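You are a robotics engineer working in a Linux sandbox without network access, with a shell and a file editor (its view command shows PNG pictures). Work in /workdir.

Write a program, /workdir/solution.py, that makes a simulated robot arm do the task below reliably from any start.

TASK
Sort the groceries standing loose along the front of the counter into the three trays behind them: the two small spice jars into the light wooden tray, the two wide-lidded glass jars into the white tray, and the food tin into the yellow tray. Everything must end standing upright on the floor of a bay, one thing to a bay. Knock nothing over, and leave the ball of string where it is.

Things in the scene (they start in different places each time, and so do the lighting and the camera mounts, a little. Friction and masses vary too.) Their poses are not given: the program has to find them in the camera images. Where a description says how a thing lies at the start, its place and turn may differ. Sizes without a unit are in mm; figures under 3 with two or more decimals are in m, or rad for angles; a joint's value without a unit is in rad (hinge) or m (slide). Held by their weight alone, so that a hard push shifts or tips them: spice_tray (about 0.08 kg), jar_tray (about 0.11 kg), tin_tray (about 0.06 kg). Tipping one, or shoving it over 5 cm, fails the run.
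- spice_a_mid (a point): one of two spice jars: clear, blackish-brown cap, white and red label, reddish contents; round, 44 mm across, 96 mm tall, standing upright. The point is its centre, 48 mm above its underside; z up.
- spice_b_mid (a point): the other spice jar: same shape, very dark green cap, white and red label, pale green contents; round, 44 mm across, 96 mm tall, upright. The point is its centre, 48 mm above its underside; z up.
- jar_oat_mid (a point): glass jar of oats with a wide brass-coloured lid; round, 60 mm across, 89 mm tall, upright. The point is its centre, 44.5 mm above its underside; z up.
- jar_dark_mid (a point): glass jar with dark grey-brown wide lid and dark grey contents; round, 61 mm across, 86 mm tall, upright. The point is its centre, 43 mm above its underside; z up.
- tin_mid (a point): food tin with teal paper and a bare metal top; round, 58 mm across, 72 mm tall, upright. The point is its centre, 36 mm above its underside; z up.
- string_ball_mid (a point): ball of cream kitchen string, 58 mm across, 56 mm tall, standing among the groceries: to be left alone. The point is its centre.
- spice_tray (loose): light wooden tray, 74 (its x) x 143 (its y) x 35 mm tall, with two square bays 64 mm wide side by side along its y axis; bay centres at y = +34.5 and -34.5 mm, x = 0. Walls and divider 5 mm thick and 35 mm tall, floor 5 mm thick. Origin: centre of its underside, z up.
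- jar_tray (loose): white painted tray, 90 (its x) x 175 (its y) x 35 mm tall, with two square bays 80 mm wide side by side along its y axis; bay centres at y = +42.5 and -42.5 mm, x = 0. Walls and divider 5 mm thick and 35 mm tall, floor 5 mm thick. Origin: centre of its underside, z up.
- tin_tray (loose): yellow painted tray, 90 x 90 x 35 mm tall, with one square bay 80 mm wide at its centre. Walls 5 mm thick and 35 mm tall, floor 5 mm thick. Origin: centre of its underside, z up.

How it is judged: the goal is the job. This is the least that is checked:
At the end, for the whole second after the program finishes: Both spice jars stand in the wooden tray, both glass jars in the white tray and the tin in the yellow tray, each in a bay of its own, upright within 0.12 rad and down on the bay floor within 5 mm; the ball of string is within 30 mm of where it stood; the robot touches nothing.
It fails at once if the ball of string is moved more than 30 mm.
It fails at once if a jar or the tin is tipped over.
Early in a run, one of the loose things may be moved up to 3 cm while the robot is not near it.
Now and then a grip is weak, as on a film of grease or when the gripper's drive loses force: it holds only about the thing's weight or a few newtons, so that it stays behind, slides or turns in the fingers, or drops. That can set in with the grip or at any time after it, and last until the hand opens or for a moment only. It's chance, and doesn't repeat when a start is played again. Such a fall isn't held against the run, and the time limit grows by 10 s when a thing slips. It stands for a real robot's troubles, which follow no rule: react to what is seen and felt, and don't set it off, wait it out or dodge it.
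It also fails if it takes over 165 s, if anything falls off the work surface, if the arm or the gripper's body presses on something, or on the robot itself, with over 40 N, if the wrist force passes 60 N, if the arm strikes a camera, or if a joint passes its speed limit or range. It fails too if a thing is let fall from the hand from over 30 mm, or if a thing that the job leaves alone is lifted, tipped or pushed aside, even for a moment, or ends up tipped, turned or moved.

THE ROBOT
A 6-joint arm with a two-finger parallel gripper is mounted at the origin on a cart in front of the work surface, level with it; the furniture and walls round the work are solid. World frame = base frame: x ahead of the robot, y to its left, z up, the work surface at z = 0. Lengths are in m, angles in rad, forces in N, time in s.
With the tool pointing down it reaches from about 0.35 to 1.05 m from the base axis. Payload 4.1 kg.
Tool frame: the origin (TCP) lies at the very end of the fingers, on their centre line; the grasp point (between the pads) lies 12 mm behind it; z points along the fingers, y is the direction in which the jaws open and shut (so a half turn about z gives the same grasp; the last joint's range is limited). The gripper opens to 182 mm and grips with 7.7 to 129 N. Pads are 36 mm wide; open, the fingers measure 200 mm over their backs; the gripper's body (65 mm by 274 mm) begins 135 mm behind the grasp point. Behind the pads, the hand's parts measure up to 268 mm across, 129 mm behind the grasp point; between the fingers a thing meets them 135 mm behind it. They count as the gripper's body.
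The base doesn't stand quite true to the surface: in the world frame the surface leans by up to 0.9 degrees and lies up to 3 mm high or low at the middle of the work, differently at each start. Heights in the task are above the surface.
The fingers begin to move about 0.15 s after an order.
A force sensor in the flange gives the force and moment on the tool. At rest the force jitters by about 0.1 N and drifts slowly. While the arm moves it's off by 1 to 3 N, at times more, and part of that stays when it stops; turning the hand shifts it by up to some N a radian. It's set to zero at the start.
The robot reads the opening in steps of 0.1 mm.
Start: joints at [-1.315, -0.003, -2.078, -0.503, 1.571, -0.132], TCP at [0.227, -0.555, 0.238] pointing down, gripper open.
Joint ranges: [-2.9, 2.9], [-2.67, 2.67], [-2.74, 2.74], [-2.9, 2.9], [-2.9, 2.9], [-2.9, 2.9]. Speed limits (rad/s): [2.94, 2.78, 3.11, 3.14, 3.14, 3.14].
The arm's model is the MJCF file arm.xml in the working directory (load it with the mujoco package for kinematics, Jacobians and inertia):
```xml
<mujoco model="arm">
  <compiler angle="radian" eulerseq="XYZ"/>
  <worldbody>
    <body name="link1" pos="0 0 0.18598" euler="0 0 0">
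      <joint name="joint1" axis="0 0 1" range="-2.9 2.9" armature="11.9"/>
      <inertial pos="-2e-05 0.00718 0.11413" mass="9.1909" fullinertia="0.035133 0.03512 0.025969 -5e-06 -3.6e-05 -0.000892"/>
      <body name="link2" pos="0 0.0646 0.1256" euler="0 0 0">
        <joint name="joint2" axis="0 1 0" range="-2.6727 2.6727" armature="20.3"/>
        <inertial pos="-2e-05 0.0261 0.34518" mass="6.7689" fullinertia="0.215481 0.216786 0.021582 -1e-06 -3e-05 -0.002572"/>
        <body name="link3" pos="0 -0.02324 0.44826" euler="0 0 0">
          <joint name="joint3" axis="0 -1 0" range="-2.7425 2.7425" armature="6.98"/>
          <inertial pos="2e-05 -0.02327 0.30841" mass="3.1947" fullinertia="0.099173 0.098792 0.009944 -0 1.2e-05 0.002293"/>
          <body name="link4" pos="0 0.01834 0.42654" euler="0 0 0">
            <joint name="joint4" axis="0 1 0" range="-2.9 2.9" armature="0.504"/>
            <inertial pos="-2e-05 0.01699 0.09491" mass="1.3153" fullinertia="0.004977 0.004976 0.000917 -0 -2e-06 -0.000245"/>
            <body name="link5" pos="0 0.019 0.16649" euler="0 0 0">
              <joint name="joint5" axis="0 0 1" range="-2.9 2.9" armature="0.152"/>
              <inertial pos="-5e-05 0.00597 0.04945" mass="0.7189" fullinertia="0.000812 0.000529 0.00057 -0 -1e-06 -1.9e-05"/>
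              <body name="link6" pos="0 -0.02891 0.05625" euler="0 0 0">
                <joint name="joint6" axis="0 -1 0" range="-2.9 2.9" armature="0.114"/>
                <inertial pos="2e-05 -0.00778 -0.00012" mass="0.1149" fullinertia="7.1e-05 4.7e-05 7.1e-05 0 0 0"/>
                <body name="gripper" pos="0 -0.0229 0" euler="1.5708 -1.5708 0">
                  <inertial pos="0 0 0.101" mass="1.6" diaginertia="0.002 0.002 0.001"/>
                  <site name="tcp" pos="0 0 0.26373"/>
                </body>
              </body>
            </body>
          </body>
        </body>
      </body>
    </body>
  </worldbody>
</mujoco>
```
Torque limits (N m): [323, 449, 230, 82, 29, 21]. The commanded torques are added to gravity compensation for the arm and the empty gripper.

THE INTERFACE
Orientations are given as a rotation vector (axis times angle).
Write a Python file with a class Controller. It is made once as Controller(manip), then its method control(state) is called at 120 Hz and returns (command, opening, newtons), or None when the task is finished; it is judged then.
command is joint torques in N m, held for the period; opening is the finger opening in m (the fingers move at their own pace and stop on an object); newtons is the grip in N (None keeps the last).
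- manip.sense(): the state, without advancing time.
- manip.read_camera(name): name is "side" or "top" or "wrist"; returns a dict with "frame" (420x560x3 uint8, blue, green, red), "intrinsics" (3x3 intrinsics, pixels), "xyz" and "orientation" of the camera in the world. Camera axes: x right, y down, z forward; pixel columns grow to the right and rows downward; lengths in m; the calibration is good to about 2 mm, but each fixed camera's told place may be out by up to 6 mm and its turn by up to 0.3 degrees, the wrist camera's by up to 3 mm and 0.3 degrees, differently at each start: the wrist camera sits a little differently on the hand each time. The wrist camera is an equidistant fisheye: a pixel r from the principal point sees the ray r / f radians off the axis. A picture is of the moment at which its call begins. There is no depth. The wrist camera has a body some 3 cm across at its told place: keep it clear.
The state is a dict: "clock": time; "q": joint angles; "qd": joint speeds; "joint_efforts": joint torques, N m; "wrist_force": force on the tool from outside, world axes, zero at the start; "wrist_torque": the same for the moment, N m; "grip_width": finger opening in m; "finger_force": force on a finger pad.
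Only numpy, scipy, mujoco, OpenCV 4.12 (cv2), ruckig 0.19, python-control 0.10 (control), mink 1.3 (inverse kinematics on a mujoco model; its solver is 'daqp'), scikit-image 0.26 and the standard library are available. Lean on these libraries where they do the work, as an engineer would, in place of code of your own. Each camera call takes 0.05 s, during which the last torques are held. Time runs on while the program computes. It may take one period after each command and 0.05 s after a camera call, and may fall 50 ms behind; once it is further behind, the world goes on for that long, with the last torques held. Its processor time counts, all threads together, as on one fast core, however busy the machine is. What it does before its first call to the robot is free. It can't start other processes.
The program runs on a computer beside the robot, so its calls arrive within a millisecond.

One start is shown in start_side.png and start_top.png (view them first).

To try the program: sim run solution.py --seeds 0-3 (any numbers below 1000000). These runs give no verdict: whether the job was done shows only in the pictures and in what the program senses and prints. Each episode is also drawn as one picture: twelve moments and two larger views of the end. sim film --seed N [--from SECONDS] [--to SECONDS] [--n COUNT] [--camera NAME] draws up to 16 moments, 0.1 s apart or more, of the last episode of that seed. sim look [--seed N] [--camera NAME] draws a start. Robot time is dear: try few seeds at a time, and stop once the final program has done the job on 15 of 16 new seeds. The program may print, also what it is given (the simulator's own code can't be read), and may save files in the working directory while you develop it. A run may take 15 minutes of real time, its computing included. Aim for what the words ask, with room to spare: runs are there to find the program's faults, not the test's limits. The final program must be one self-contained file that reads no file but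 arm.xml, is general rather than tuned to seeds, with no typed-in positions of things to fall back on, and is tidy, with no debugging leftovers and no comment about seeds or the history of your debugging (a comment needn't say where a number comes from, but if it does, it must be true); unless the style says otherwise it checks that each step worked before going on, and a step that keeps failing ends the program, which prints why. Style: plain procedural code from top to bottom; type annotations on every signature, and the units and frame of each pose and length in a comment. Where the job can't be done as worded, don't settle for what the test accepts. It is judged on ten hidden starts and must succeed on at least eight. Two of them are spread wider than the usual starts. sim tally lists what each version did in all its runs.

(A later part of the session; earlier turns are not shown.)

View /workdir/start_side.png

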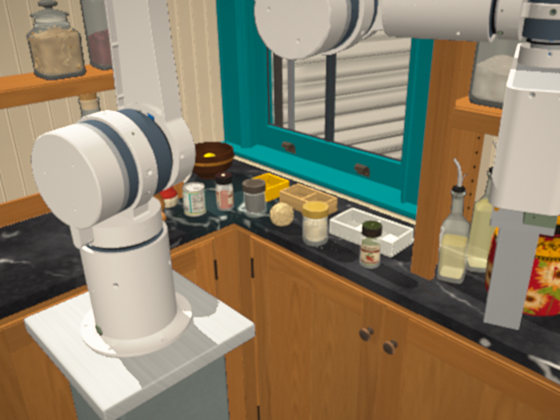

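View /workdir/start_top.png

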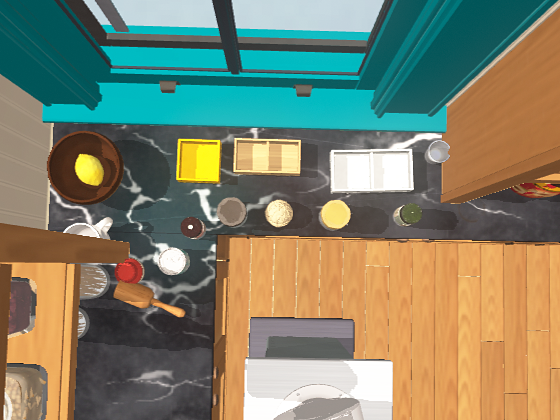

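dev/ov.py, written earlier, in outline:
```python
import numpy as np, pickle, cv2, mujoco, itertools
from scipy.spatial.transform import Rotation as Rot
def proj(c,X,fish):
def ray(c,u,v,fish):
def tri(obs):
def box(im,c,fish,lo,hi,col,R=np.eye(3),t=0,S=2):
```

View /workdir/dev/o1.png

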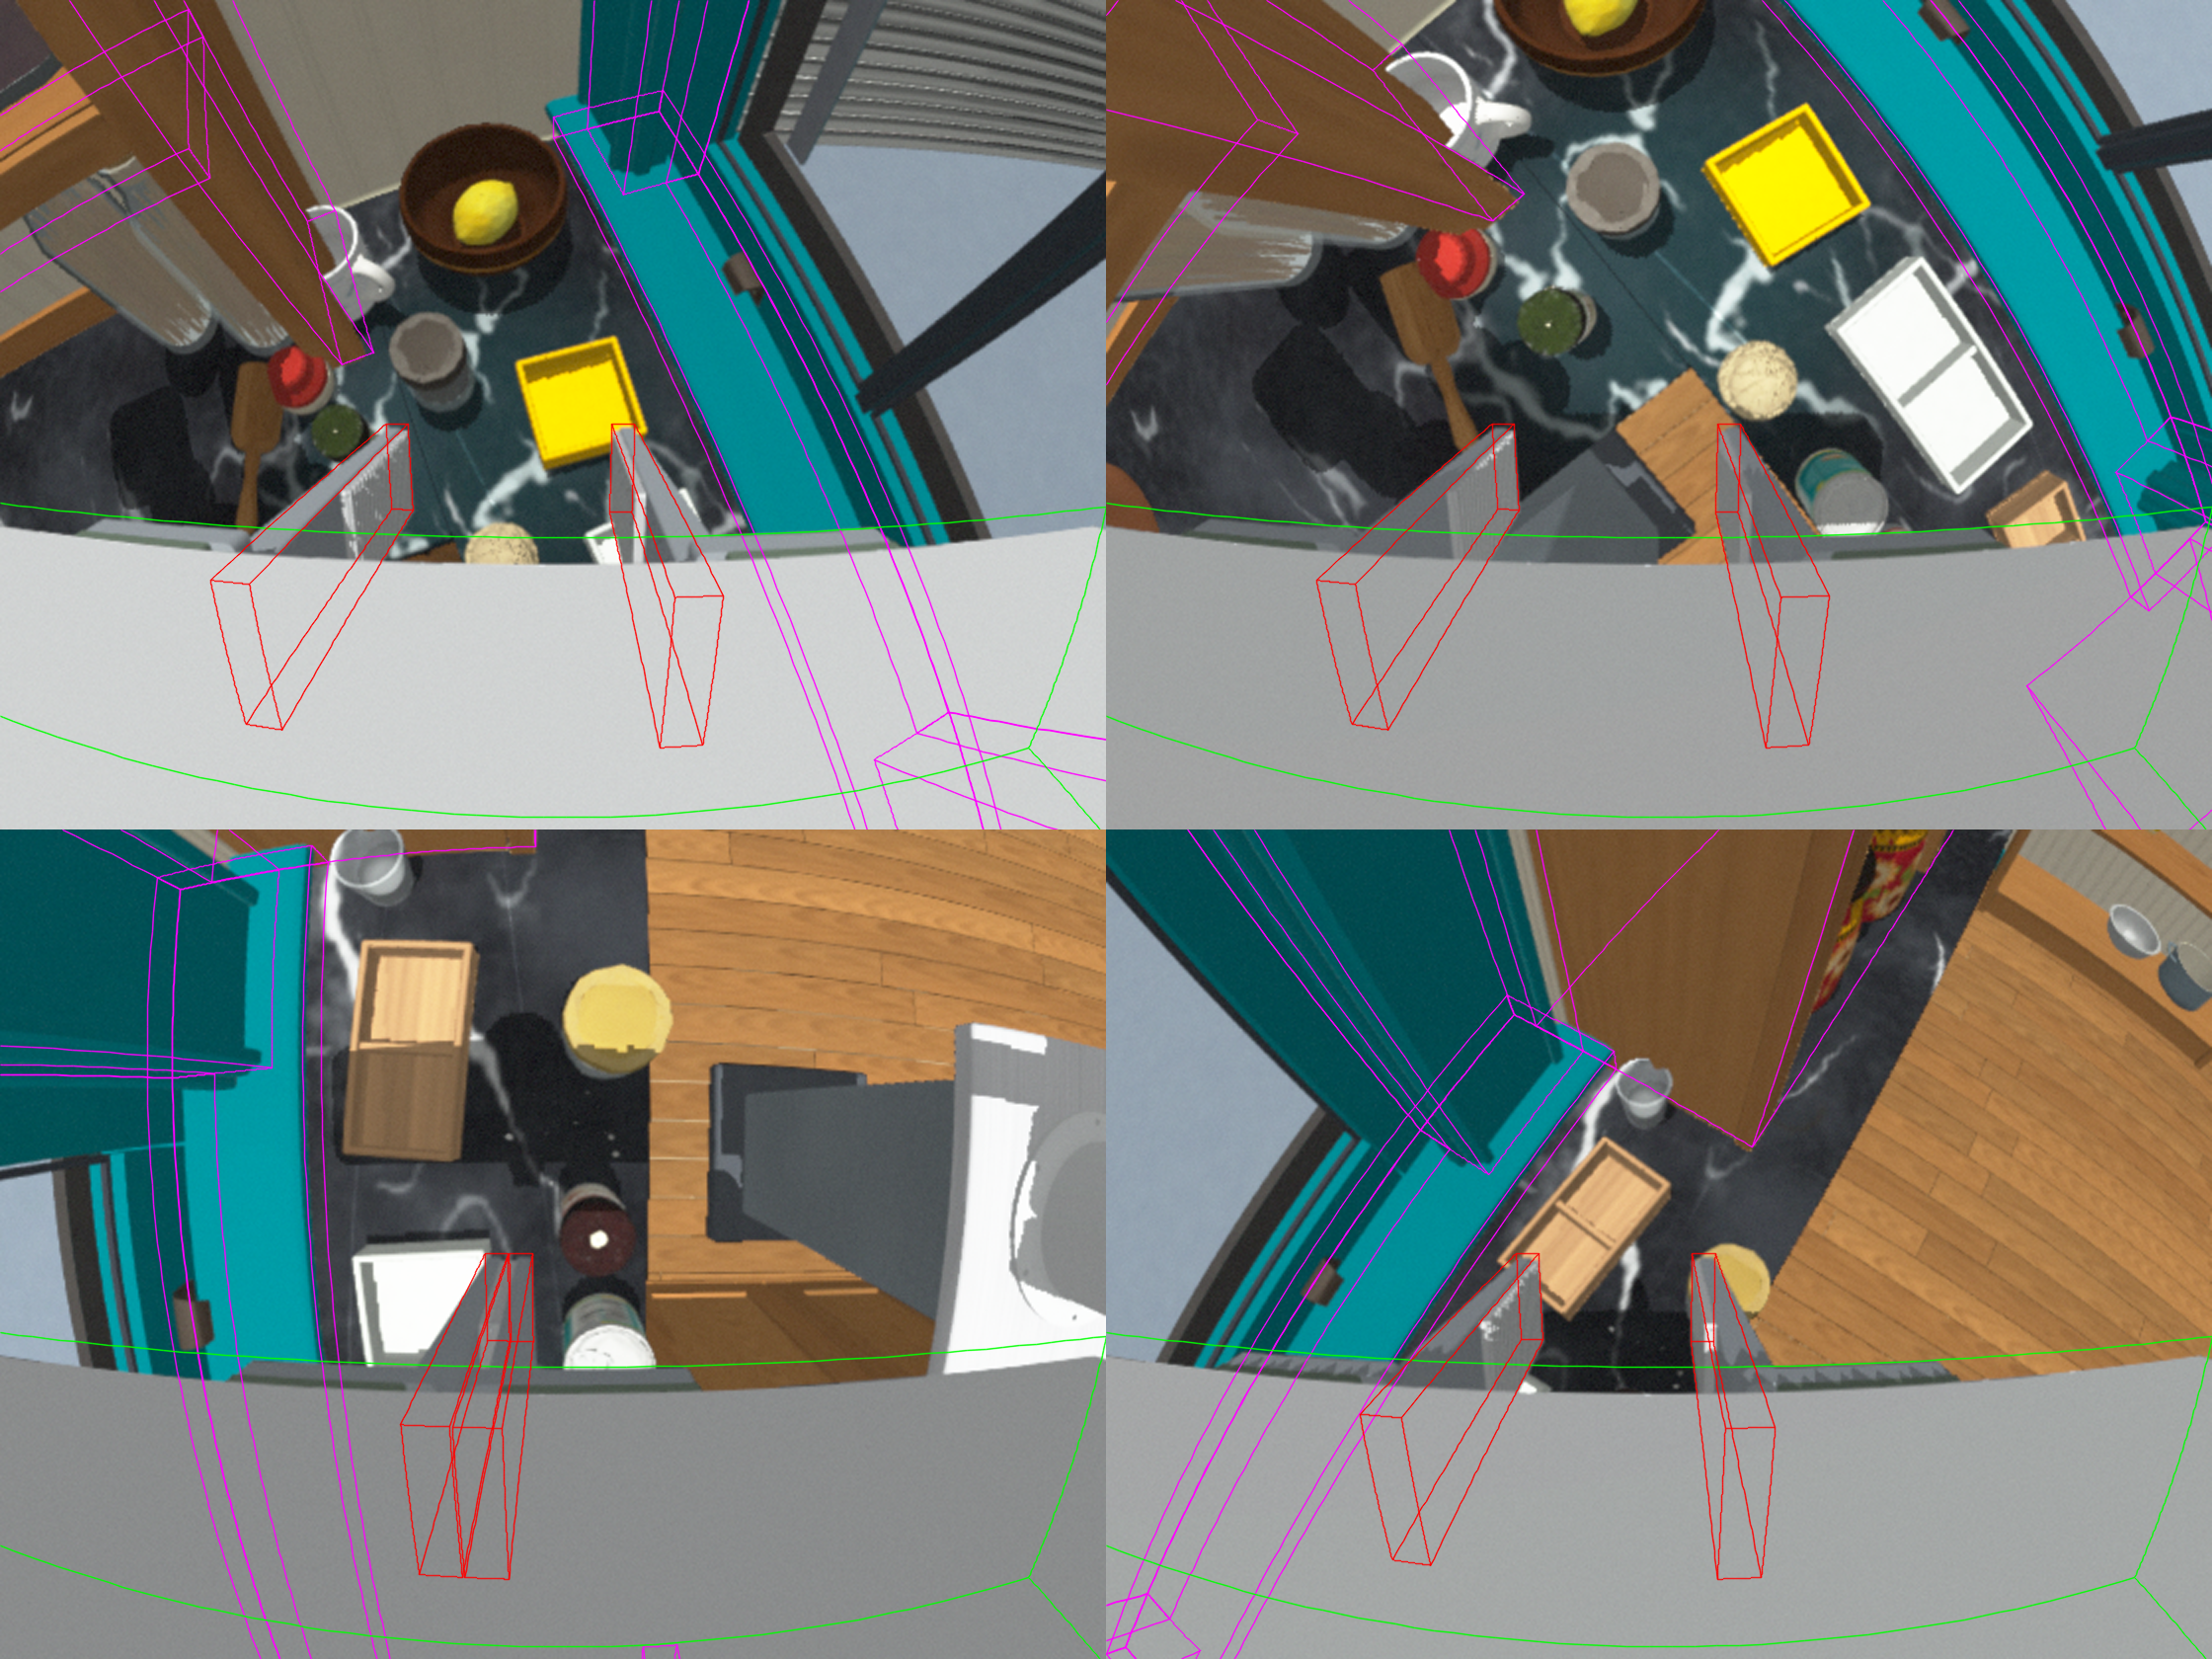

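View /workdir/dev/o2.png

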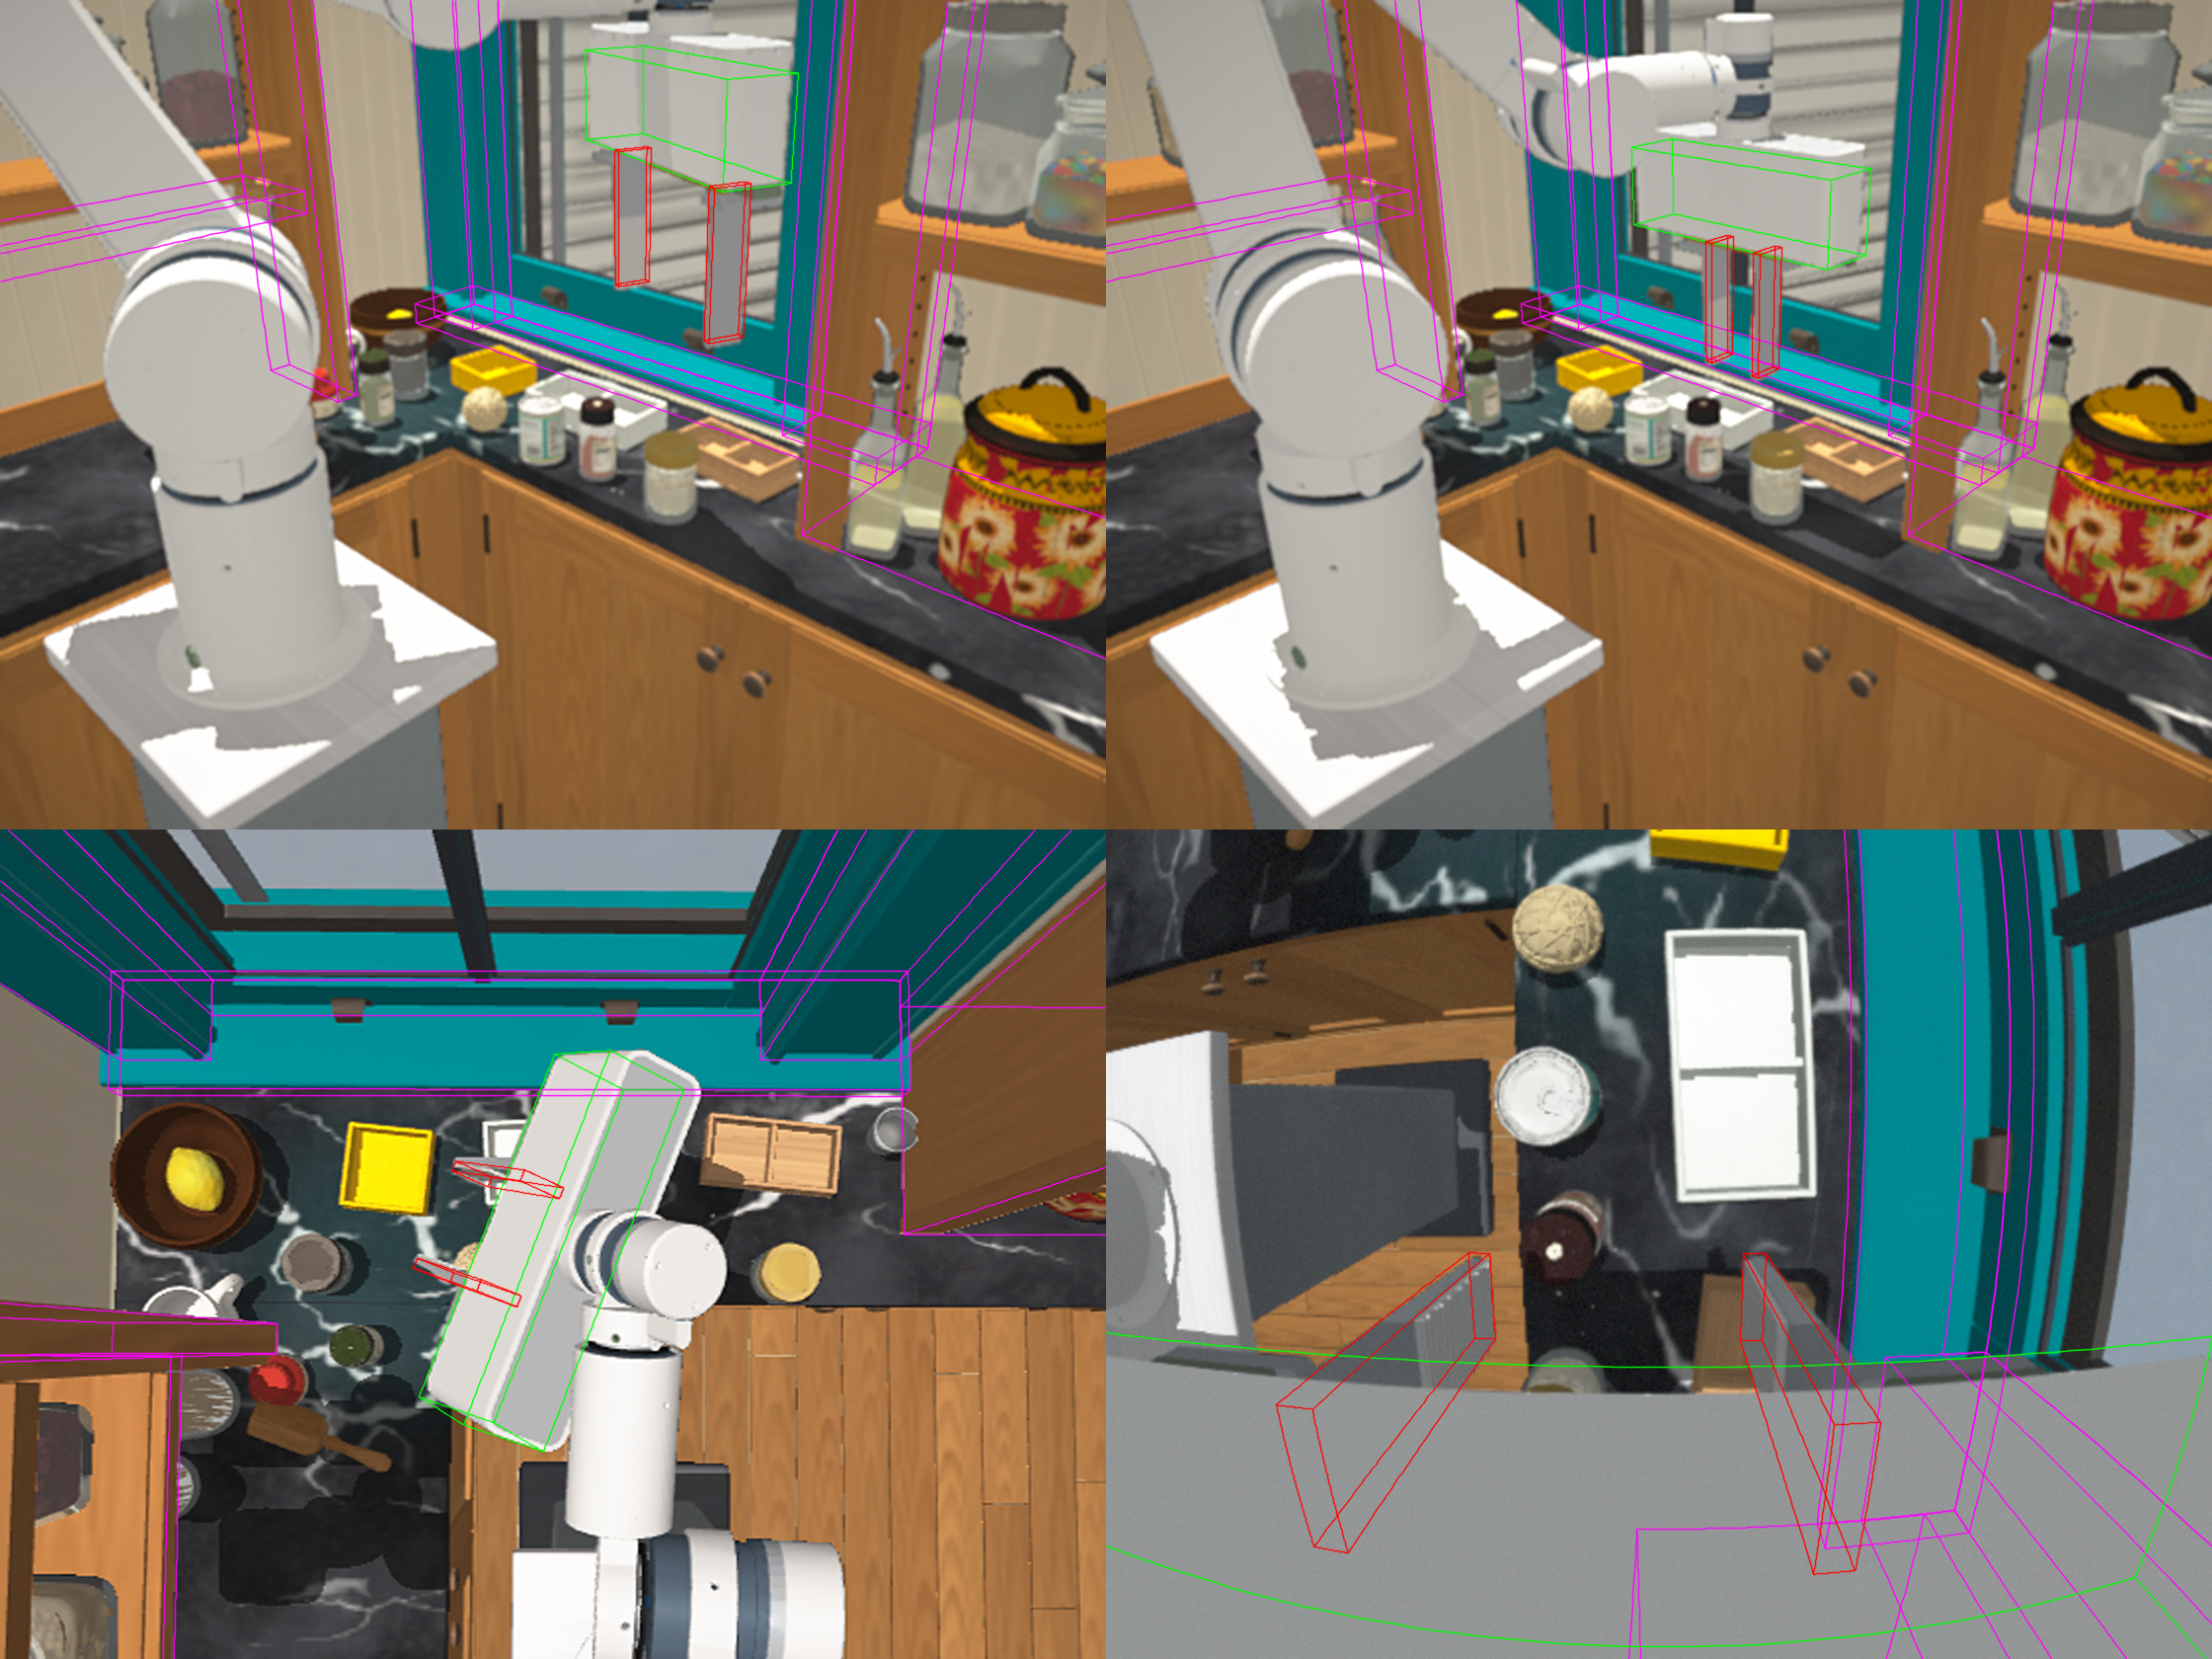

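```bash
cd /workdir; for s in $(seq 17 48); do sim look --seed $s --camera top >/dev/null; done; ls pics | wc -l; python -c "import mujoco;print(mujoco.__version__)"
cat > dev/per.py <<'E'
import numpy as np, pickle, cv2, time
from scipy.spatial.transform import Rotation as Rot
from skimage.feature import peak_local_max
import sys; sys.path.insert(0,'dev')
from ov import P,proj
def ortho(c,fish,lo,hi,z,s):
    X,Y=np.meshgrid(np.arange(lo[0],hi[0],s),np.arange(lo[1],hi[1],s),indexing='ij')
    uv=proj(c,np.dstack([X,Y,np.full_like(X,z)]),fish).astype('f4')
    return cv2.remap(c['frame'],uv,None,cv2.INTER_CUBIC)
def field(im,g0=.06):
    f=cv2.GaussianBlur(np.log(im.astype('f4')+20),(0,0),.8)
    gx=cv2.Sobel(f,-1,0,1)/8; gy=cv2.Sobel(f,-1,1,0)/8
    a=(gx*gx-gy*gy).sum(2); b=(2*gx*gy).sum(2); n=(gx*gx+gy*gy).sum(2)+g0**2
    return np.dstack([a/n,b/n])
def ring(r):
    n=int(r+3); x,y=np.mgrid[-n:n+1,-n:n+1]; w=np.exp(-.5*((np.hypot(x,y)-r)/.7)**2); t=2*np.arctan2(y,x)
    return (np.dstack([w*np.cos(t),w*np.sin(t)])/w.sum()).astype('f4')
if __name__=='__main__':
  out=[]
  for i in range(5,53):
    c=dict(P[0]['top']); c['frame']=cv2.imread(f'pics/look_{i}.png')
    s=.0015; lo=(.25,-.33); im=ortho(c,0,lo,(.70,.52),.085,s); F=field(im); vis=im.copy()
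    for r in (.0205,.0295):
        S=cv2.filter2D(F[...,0],-1,ring(r/s)[...,0])+cv2.filter2D(F[...,1],-1,ring(r/s)[...,1])
        for p in peak_local_max(S,10,threshold_abs=.33):
            m=np.hypot(*(np.indices(S.shape)-p[:,None,None])); px=im[(m<r/s*.75)&(m>r/s*.25)]
            col=np.median(px,0); out.append((i,r,*p,S[tuple(p)],*col,px.std(0).mean()))
            cv2.circle(vis,(int(p[1]),int(p[0])),int(r/s),(255,0,255)); cv2.putText(vis,f'{S[tuple(p)]:.2f}',(int(p[1])-15,int(p[0])+(-22 if r>.025 else 30)),0,.4,(0,255,0))
    cv2.imwrite(f'dev/d{i}.png',vis)
  np.save('dev/cands.npy',out)
  ims=[cv2.imread(f'dev/d{i}.png') for i in range(21,39)]
  cv2.imwrite('dev/m0.png',np.vstack([np.hstack(ims[3*j:3*j+3]) for j in range(6)]))
E
python dev/per.py
```

View /workdir/dev/m0.png

```text
54
3.10.0
```

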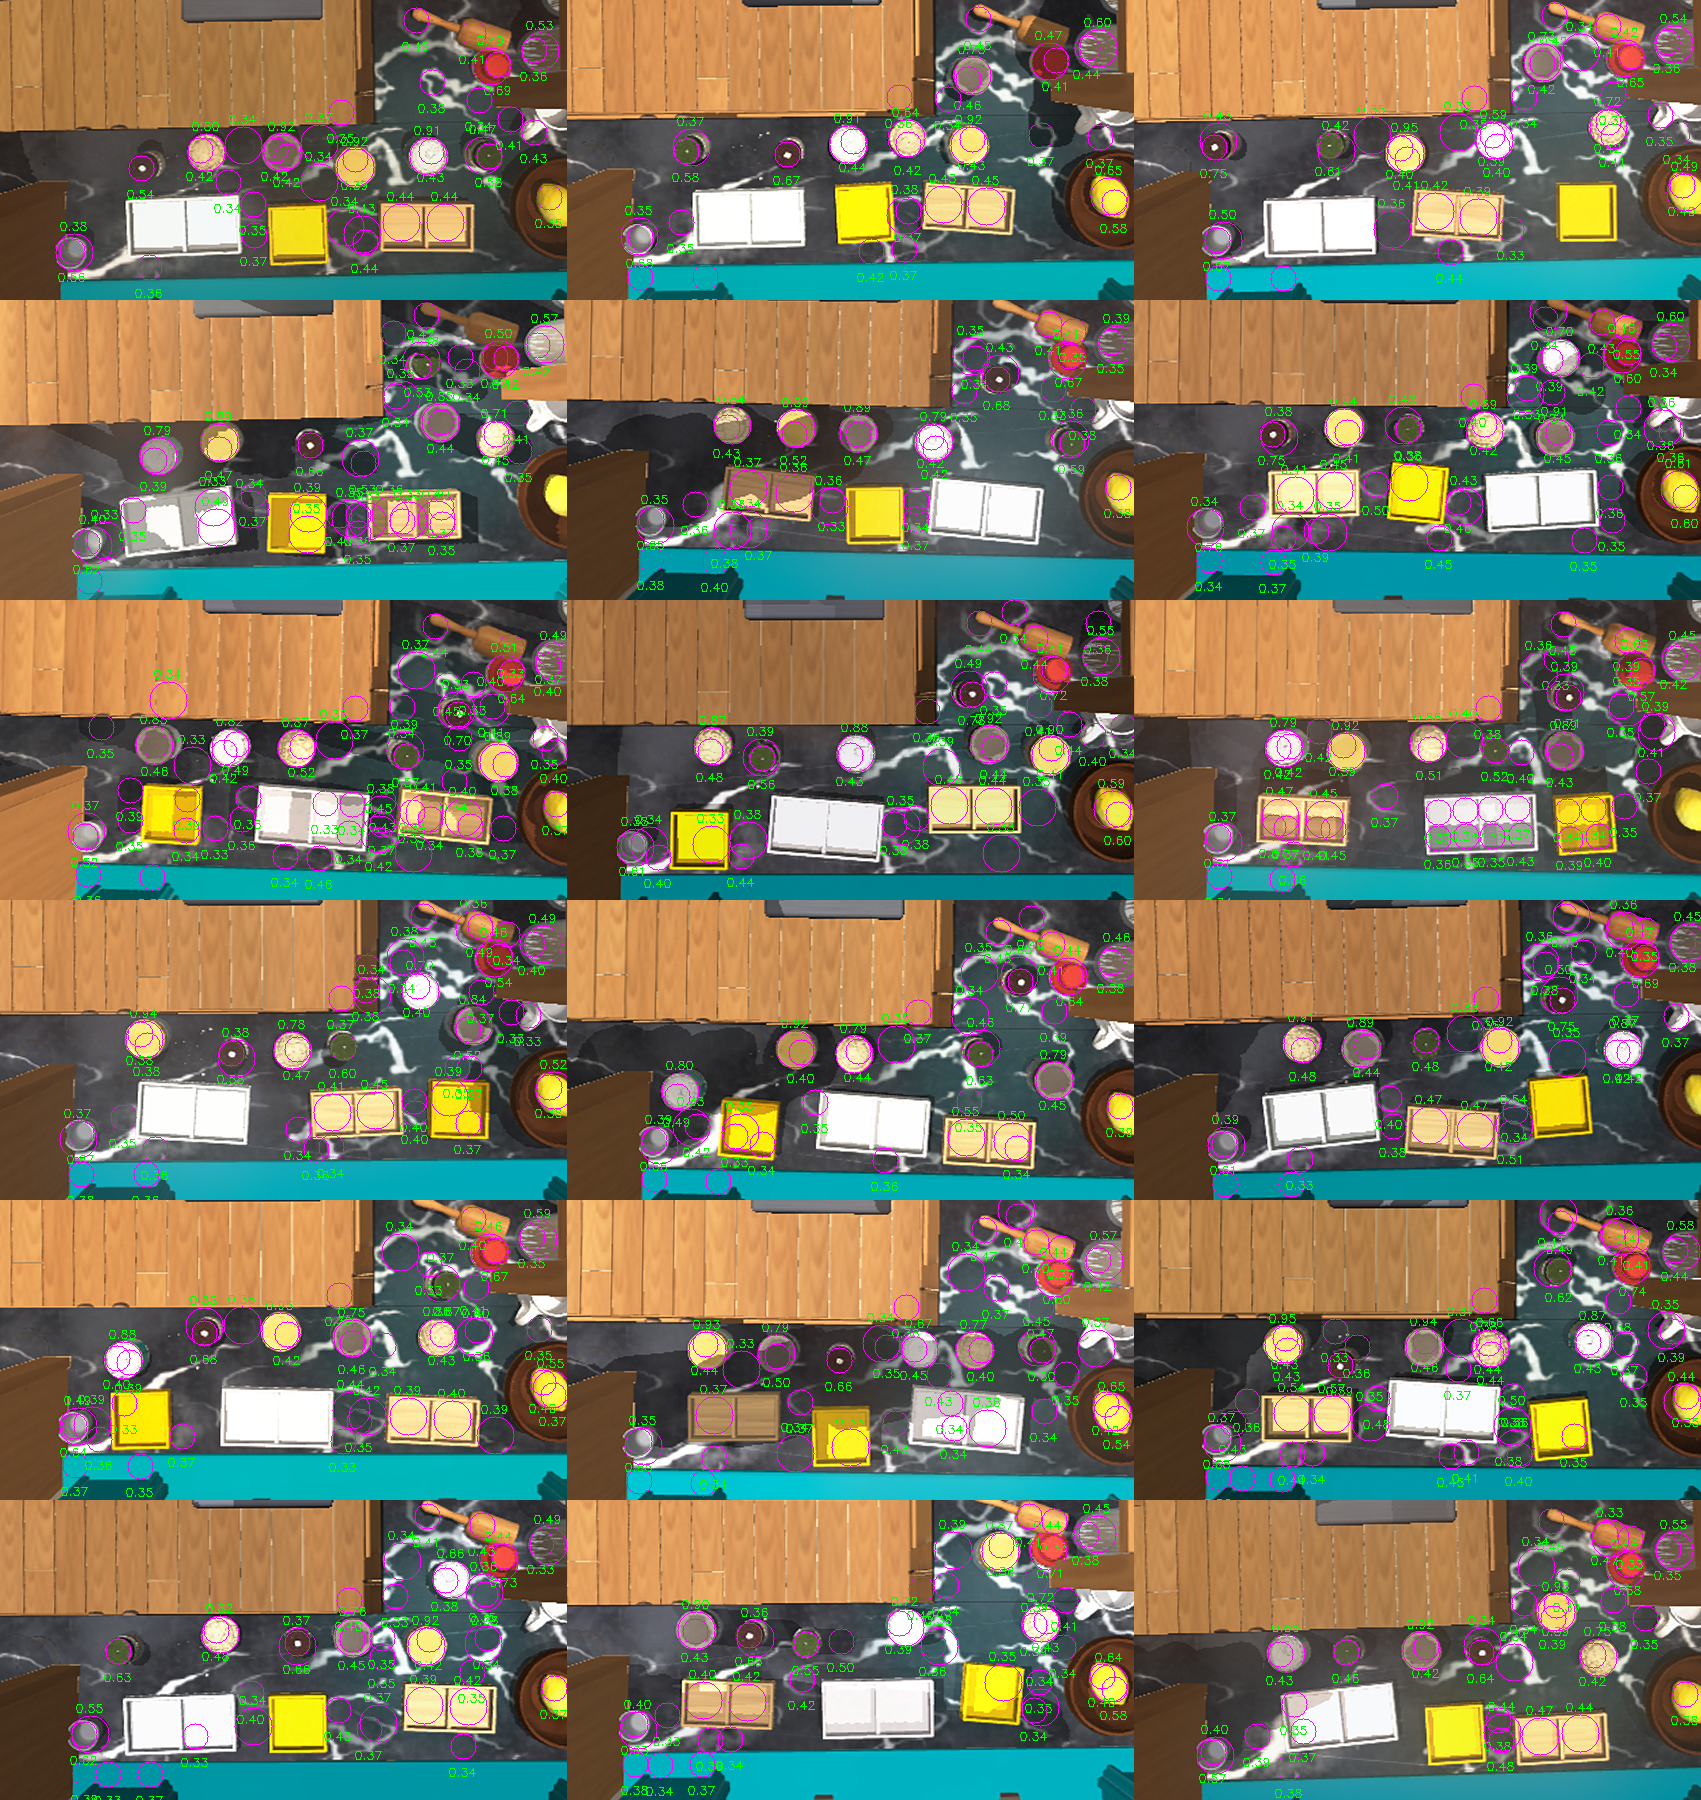

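```bash
cd /workdir; cat > dev/stats.py <<'E'
import sys; sys.path.insert(0,'dev')
from per import *
rows=[];tiles=[];pos=[]
for i in range(5,53):
    c=dict(P[0]['top']); c['frame']=cv2.imread(f'pics/look_{i}.png')
    s=.0015; lo=(.25,-.33); im=ortho(c,0,lo,(.70,.52),.085,s); F=field(im)
    def sc(r): return cv2.filter2D(F[...,0],-1,ring(r/s)[...,0])+cv2.filter2D(F[...,1],-1,ring(r/s)[...,1])
    S=np.max([sc(r) for r in (.0275,.0295)],0); S[:,510:]=0; S[200:]=0
    S[:90,470:]=0
    ps=list(peak_local_max(S,15,num_peaks=4,exclude_border=False))
    L=np.log(im.astype('f4')+4); rg=L[...,2]-L[...,1]; gb=L[...,1]-L[...,0]
    k=(np.hypot(*np.mgrid[-11:12,-11:12])<11).astype('f4');k/=k.sum()
    S2=sc(.019);S2[200:]=0;S2[:,500:]=0
    a=cv2.filter2D(((rg>.15)&(rg<.9)&(abs(gb)<.2)&(im.max(2)<120)).astype('f4'),-1,k)+S2
    b=cv2.filter2D(((rg<-.03)&(gb>.15)&(im.max(2)<120)).astype('f4'),-1,k)+S2
    ps.sort(key=lambda p:gb[p[0]-8:p[0]+8,p[1]-8:p[1]+8].mean())
    ps+=[np.array(np.unravel_index(x.argmax(),x.shape)) for x in (a,b)]
    row=[];t=[]
    for j,p in enumerate(ps):
        m=np.hypot(*(np.indices(S.shape)-p[:,None,None])); M=(m<(15 if j<4 else 10))&(m>3)
        g=L.mean(2); tex=np.median(abs(g-cv2.GaussianBlur(g,(0,0),2))[M])
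        row.append([(S if j<4 else S2)[tuple(p)],np.median(rg[M]),np.median(gb[M]),np.median(im.max(2)[M]),tex])
        t.append(cv2.resize(cv2.getRectSubPix(im,(56,56),(float(p[1]),float(p[0]))),None,fx=1.2,fy=1.2)); pos.append(p*s+lo)
    rows.append(row);tiles.append(np.hstack(t))
rows=np.array(rows);np.set_printoptions(precision=3,suppress=True,linewidth=150)
for j in range(6): print(j);print(np.percentile(rows[:,j],[0,5,50,95,100],axis=0))
print(np.min(pos,0),np.max(pos,0))
cv2.imwrite('dev/m0.png',np.hstack([np.vstack(tiles[16*j:16*j+16]) for j in range(3)]))
E
python dev/stats.py
```

View /workdir/dev/m0.png

```text
0
[[  0.74   -0.008  -0.016 166.      0.002]
 [  0.771  -0.004  -0.008 189.4     0.007]
 [  0.888   0.004   0.004 252.      0.012]
 [  0.938   0.028   0.049 255.      0.022]
 [  0.942   0.057   0.071 255.      0.026]]
1
[[  0.695   0.016   0.094  79.      0.011]
 [  0.745   0.106   0.101 107.35    0.011]
 [  0.868   0.124   0.131 128.      0.013]
 [  0.935   0.157   0.167 141.      0.019]
 [  0.941   0.163   0.186 254.      0.023]]
2
[[  0.702   0.04    0.092 142.      0.012]
 [  0.767   0.059   0.213 189.5     0.027]
 [  0.881   0.082   0.263 239.      0.04 ]
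 [  0.934   0.124   0.32  247.      0.05 ]
 [  0.945   0.156   0.326 252.      0.056]]
3
[[  0.831   0.008   0.536 152.      0.003]
 [  0.839   0.037   0.559 206.05    0.003]
 [  0.918   0.086   0.633 249.      0.004]
 [  0.957   0.191   0.694 253.65    0.008]
 [  0.962   0.213   0.717 254.      0.013]]
4
[[ 0.     0.17   0.018 53.     0.018]
 [ 0.423  0.278  0.036 60.8    0.026]
 [ 0.597  0.437  0.062 76.5    0.042]
 [ 0.718  0.485  0.138 92.65   0.052]
 [ 0.748  0.497  0.175 97.     0.054]]
5
[[  0.335  -0.149   0.259  44.      0.013]
 [  0.351  -0.134   0.329  72.175   0.016]
 [  0.443  -0.103   0.56   85.5     0.022]
 [  0.545  -0.042   0.63   98.55    0.028]
 [  0.573  -0.031   0.638 103.5     0.031]]
[ 0.279 -0.21 ] [0.536 0.441]
```

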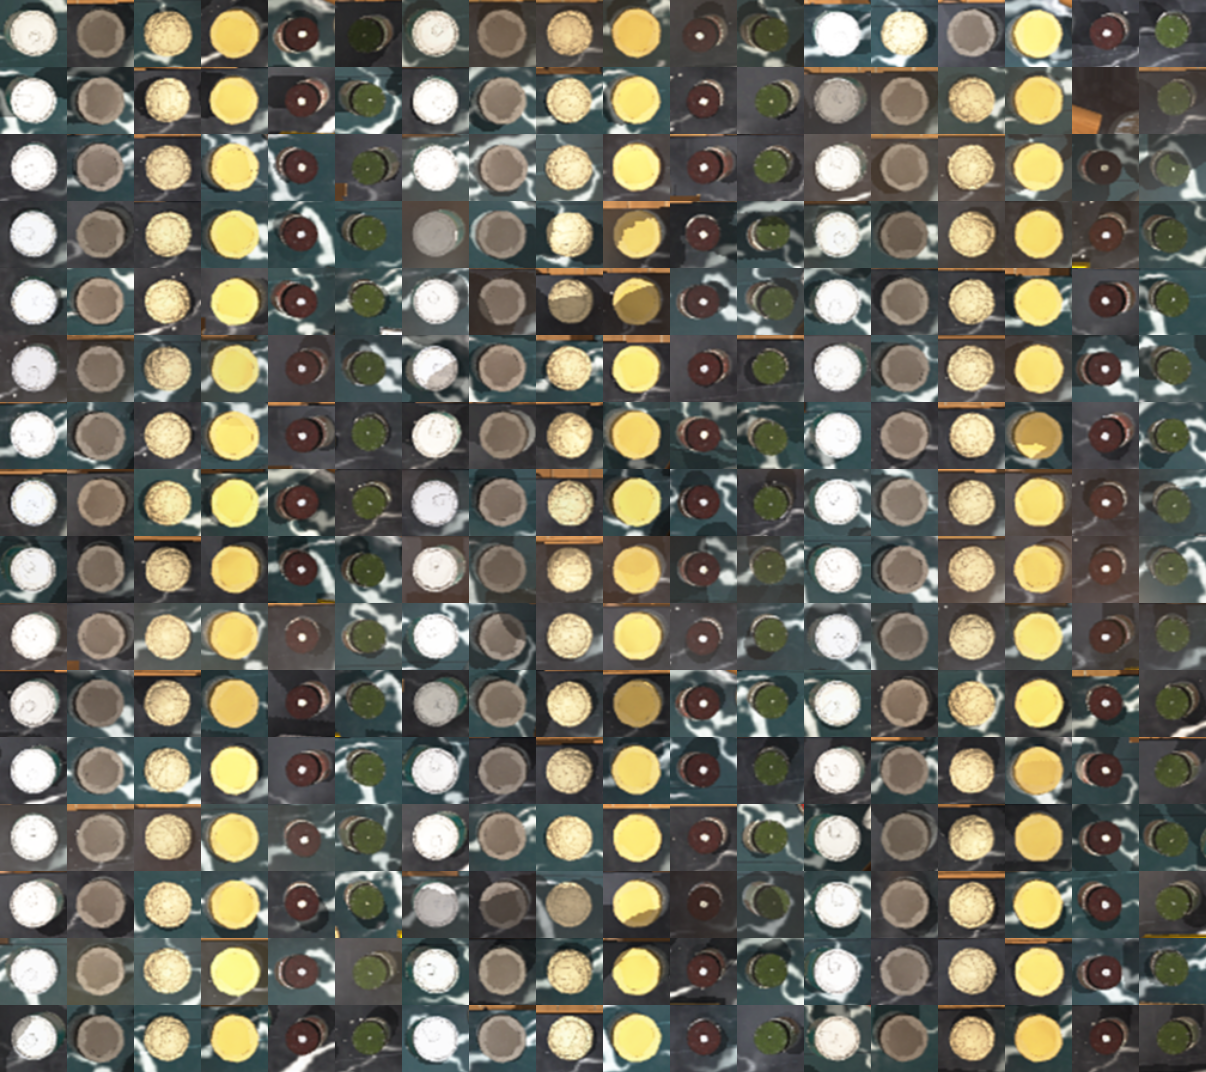

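```bash
cd /workdir; cat > dev/fr.py <<'E'
import numpy as np,pickle,mujoco
P,L=pickle.load(open('dev/s0.pkl','rb'))
m=mujoco.MjModel.from_xml_path('arm.xml');d=mujoco.MjData(m)
t=np.array([l[0]['clock'] for l in L]);q=np.array([l[0]['q'] for l in L]);v=np.array([l[0]['qd'] for l in L]);tau=np.array([l[3] for l in L])
from scipy.ndimage import gaussian_filter1d as G
a=np.gradient(G(v,3,axis=0),t,axis=0);r=[]
for i in range(len(t)):
    d.qpos[:]=q[i];d.qvel[:]=0;d.qacc[:]=0;mujoco.mj_inverse(m,d);g=d.qfrc_inverse.copy();d.qvel[:]=v[i];d.qacc[:]=a[i];mujoco.mj_inverse(m,d);r.append(tau[i]-d.qfrc_inverse+g)
r=G(np.array(r),3,axis=0)
for j in range(6):
    k=abs(v[:,j])>.04;A=np.c_[np.sign(v[k,j]),v[k,j],np.ones(k.sum())];c=np.linalg.lstsq(A,r[k,j])[0];print(j,c.round(2),(A@c-r[k,j]).std().round(2))
w=np.array([l[0]['grip_width'] for l in L]);print(np.abs(np.gradient(w,t)).max(), v[:10].std(0))
i=np.argmax(abs(np.diff(w))>1e-3);print(w[i-3:i+130:6].round(4))
print(np.array([l[0]['wrist_force'] for l in L])[2000:2300:12].round(2))
print(sorted(set(np.diff(t).round(4))))
E
python dev/fr.py; python - <<'E'
import mink,inspect,ruckig
print(inspect.signature(mink.solve_ik)); print(inspect.signature(mink.FrameTask.__init__)); print(inspect.signature(mink.Configuration.update))
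import mujoco; print(mujoco.mj_fullM.__doc__)
E
```

```text
0 [30.09 34.09 -0.  ] 0.37
1 [22.82 29.89 -0.06] 0.58
2 [18.76 15.86 -0.02] 0.19
3 [ 5.77  2.28 -0.01] 0.05
4 [2.15 1.1  0.  ] 0.03
5 [1.19 0.5  0.  ] 0.01
0.25397590361450684 [0.00090507 0.00089607 0.00113835 0.00086226 0.00079171 0.00064787]
[0.1822 0.1804 0.1802 0.18   0.18   0.18   0.18   0.18   0.18   0.18
 0.18   0.18   0.18   0.18   0.18   0.18   0.18   0.18   0.18   0.18
 0.18   0.18   0.18  ]
[[-9.3  -4.48 -0.99]
 [-9.37 -4.2  -0.43]
 [-9.12 -3.74 -0.29]
 [-8.91 -3.77 -0.42]
 [-9.24 -3.41  0.18]
 [-9.24 -3.74 -0.18]
 [-8.95 -3.73 -0.09]
 [-9.06 -3.87 -0.16]
 [-9.34 -3.69 -0.13]
 [-9.83 -4.13  0.02]
 [-8.83 -4.23 -0.96]
 [-8.48 -2.96 -2.17]
 [-7.86 -3.27 -1.04]
 [-6.76 -1.52 -2.72]
 [-7.77 -1.96 -2.3 ]
 [-6.31 -2.08 -1.84]
 [-4.81 -2.02 -2.44]
 [-3.74 -0.28 -4.57]
 [-1.75 -1.2  -3.25]
 [-3.16 -0.91 -2.55]
 [-0.91 -0.23 -3.26]
 [-1.04 -0.4  -3.4 ]
 [-0.89 -0.78 -3.7 ]
 [-0.62 -0.64 -3.94]
 [-0.71 -0.68 -3.77]]
[np.float64(0.0083), np.float64(0.0084), np.float64(0.0583), np.float64(0.0584)]
(configuration: mink.configuration.Configuration, tasks: Sequence[mink.tasks.task.BaseTask], dt: float, solver: str, damping: float = 1e-12, safety_break: bool = False, limits: Optional[Sequence[mink.limits.limit.Limit]] = None, constraints: Optional[Sequence[mink.tasks.task.Task]] = None, **kwargs) -> numpy.ndarray
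(self, frame_name: 'str | int', frame_type: 'str', position_cost: 'npt.ArrayLike', orientation_cost: 'npt.ArrayLike', gain: 'float' = 1.0, lm_damping: 'float' = 0.0)
(self, q: numpy.ndarray | None = None) -> None
mj_fullM(m: mujoco._structs.MjModel, d: mujoco._structs.MjData, dst: typing.Annotated[numpy.typing.NDArray[numpy.float64], "[m, n]", "flags.writeable", "flags.c_contiguous"]) -> None

Convert sparse inertia matrix into full (i.e. dense) matrix.
```

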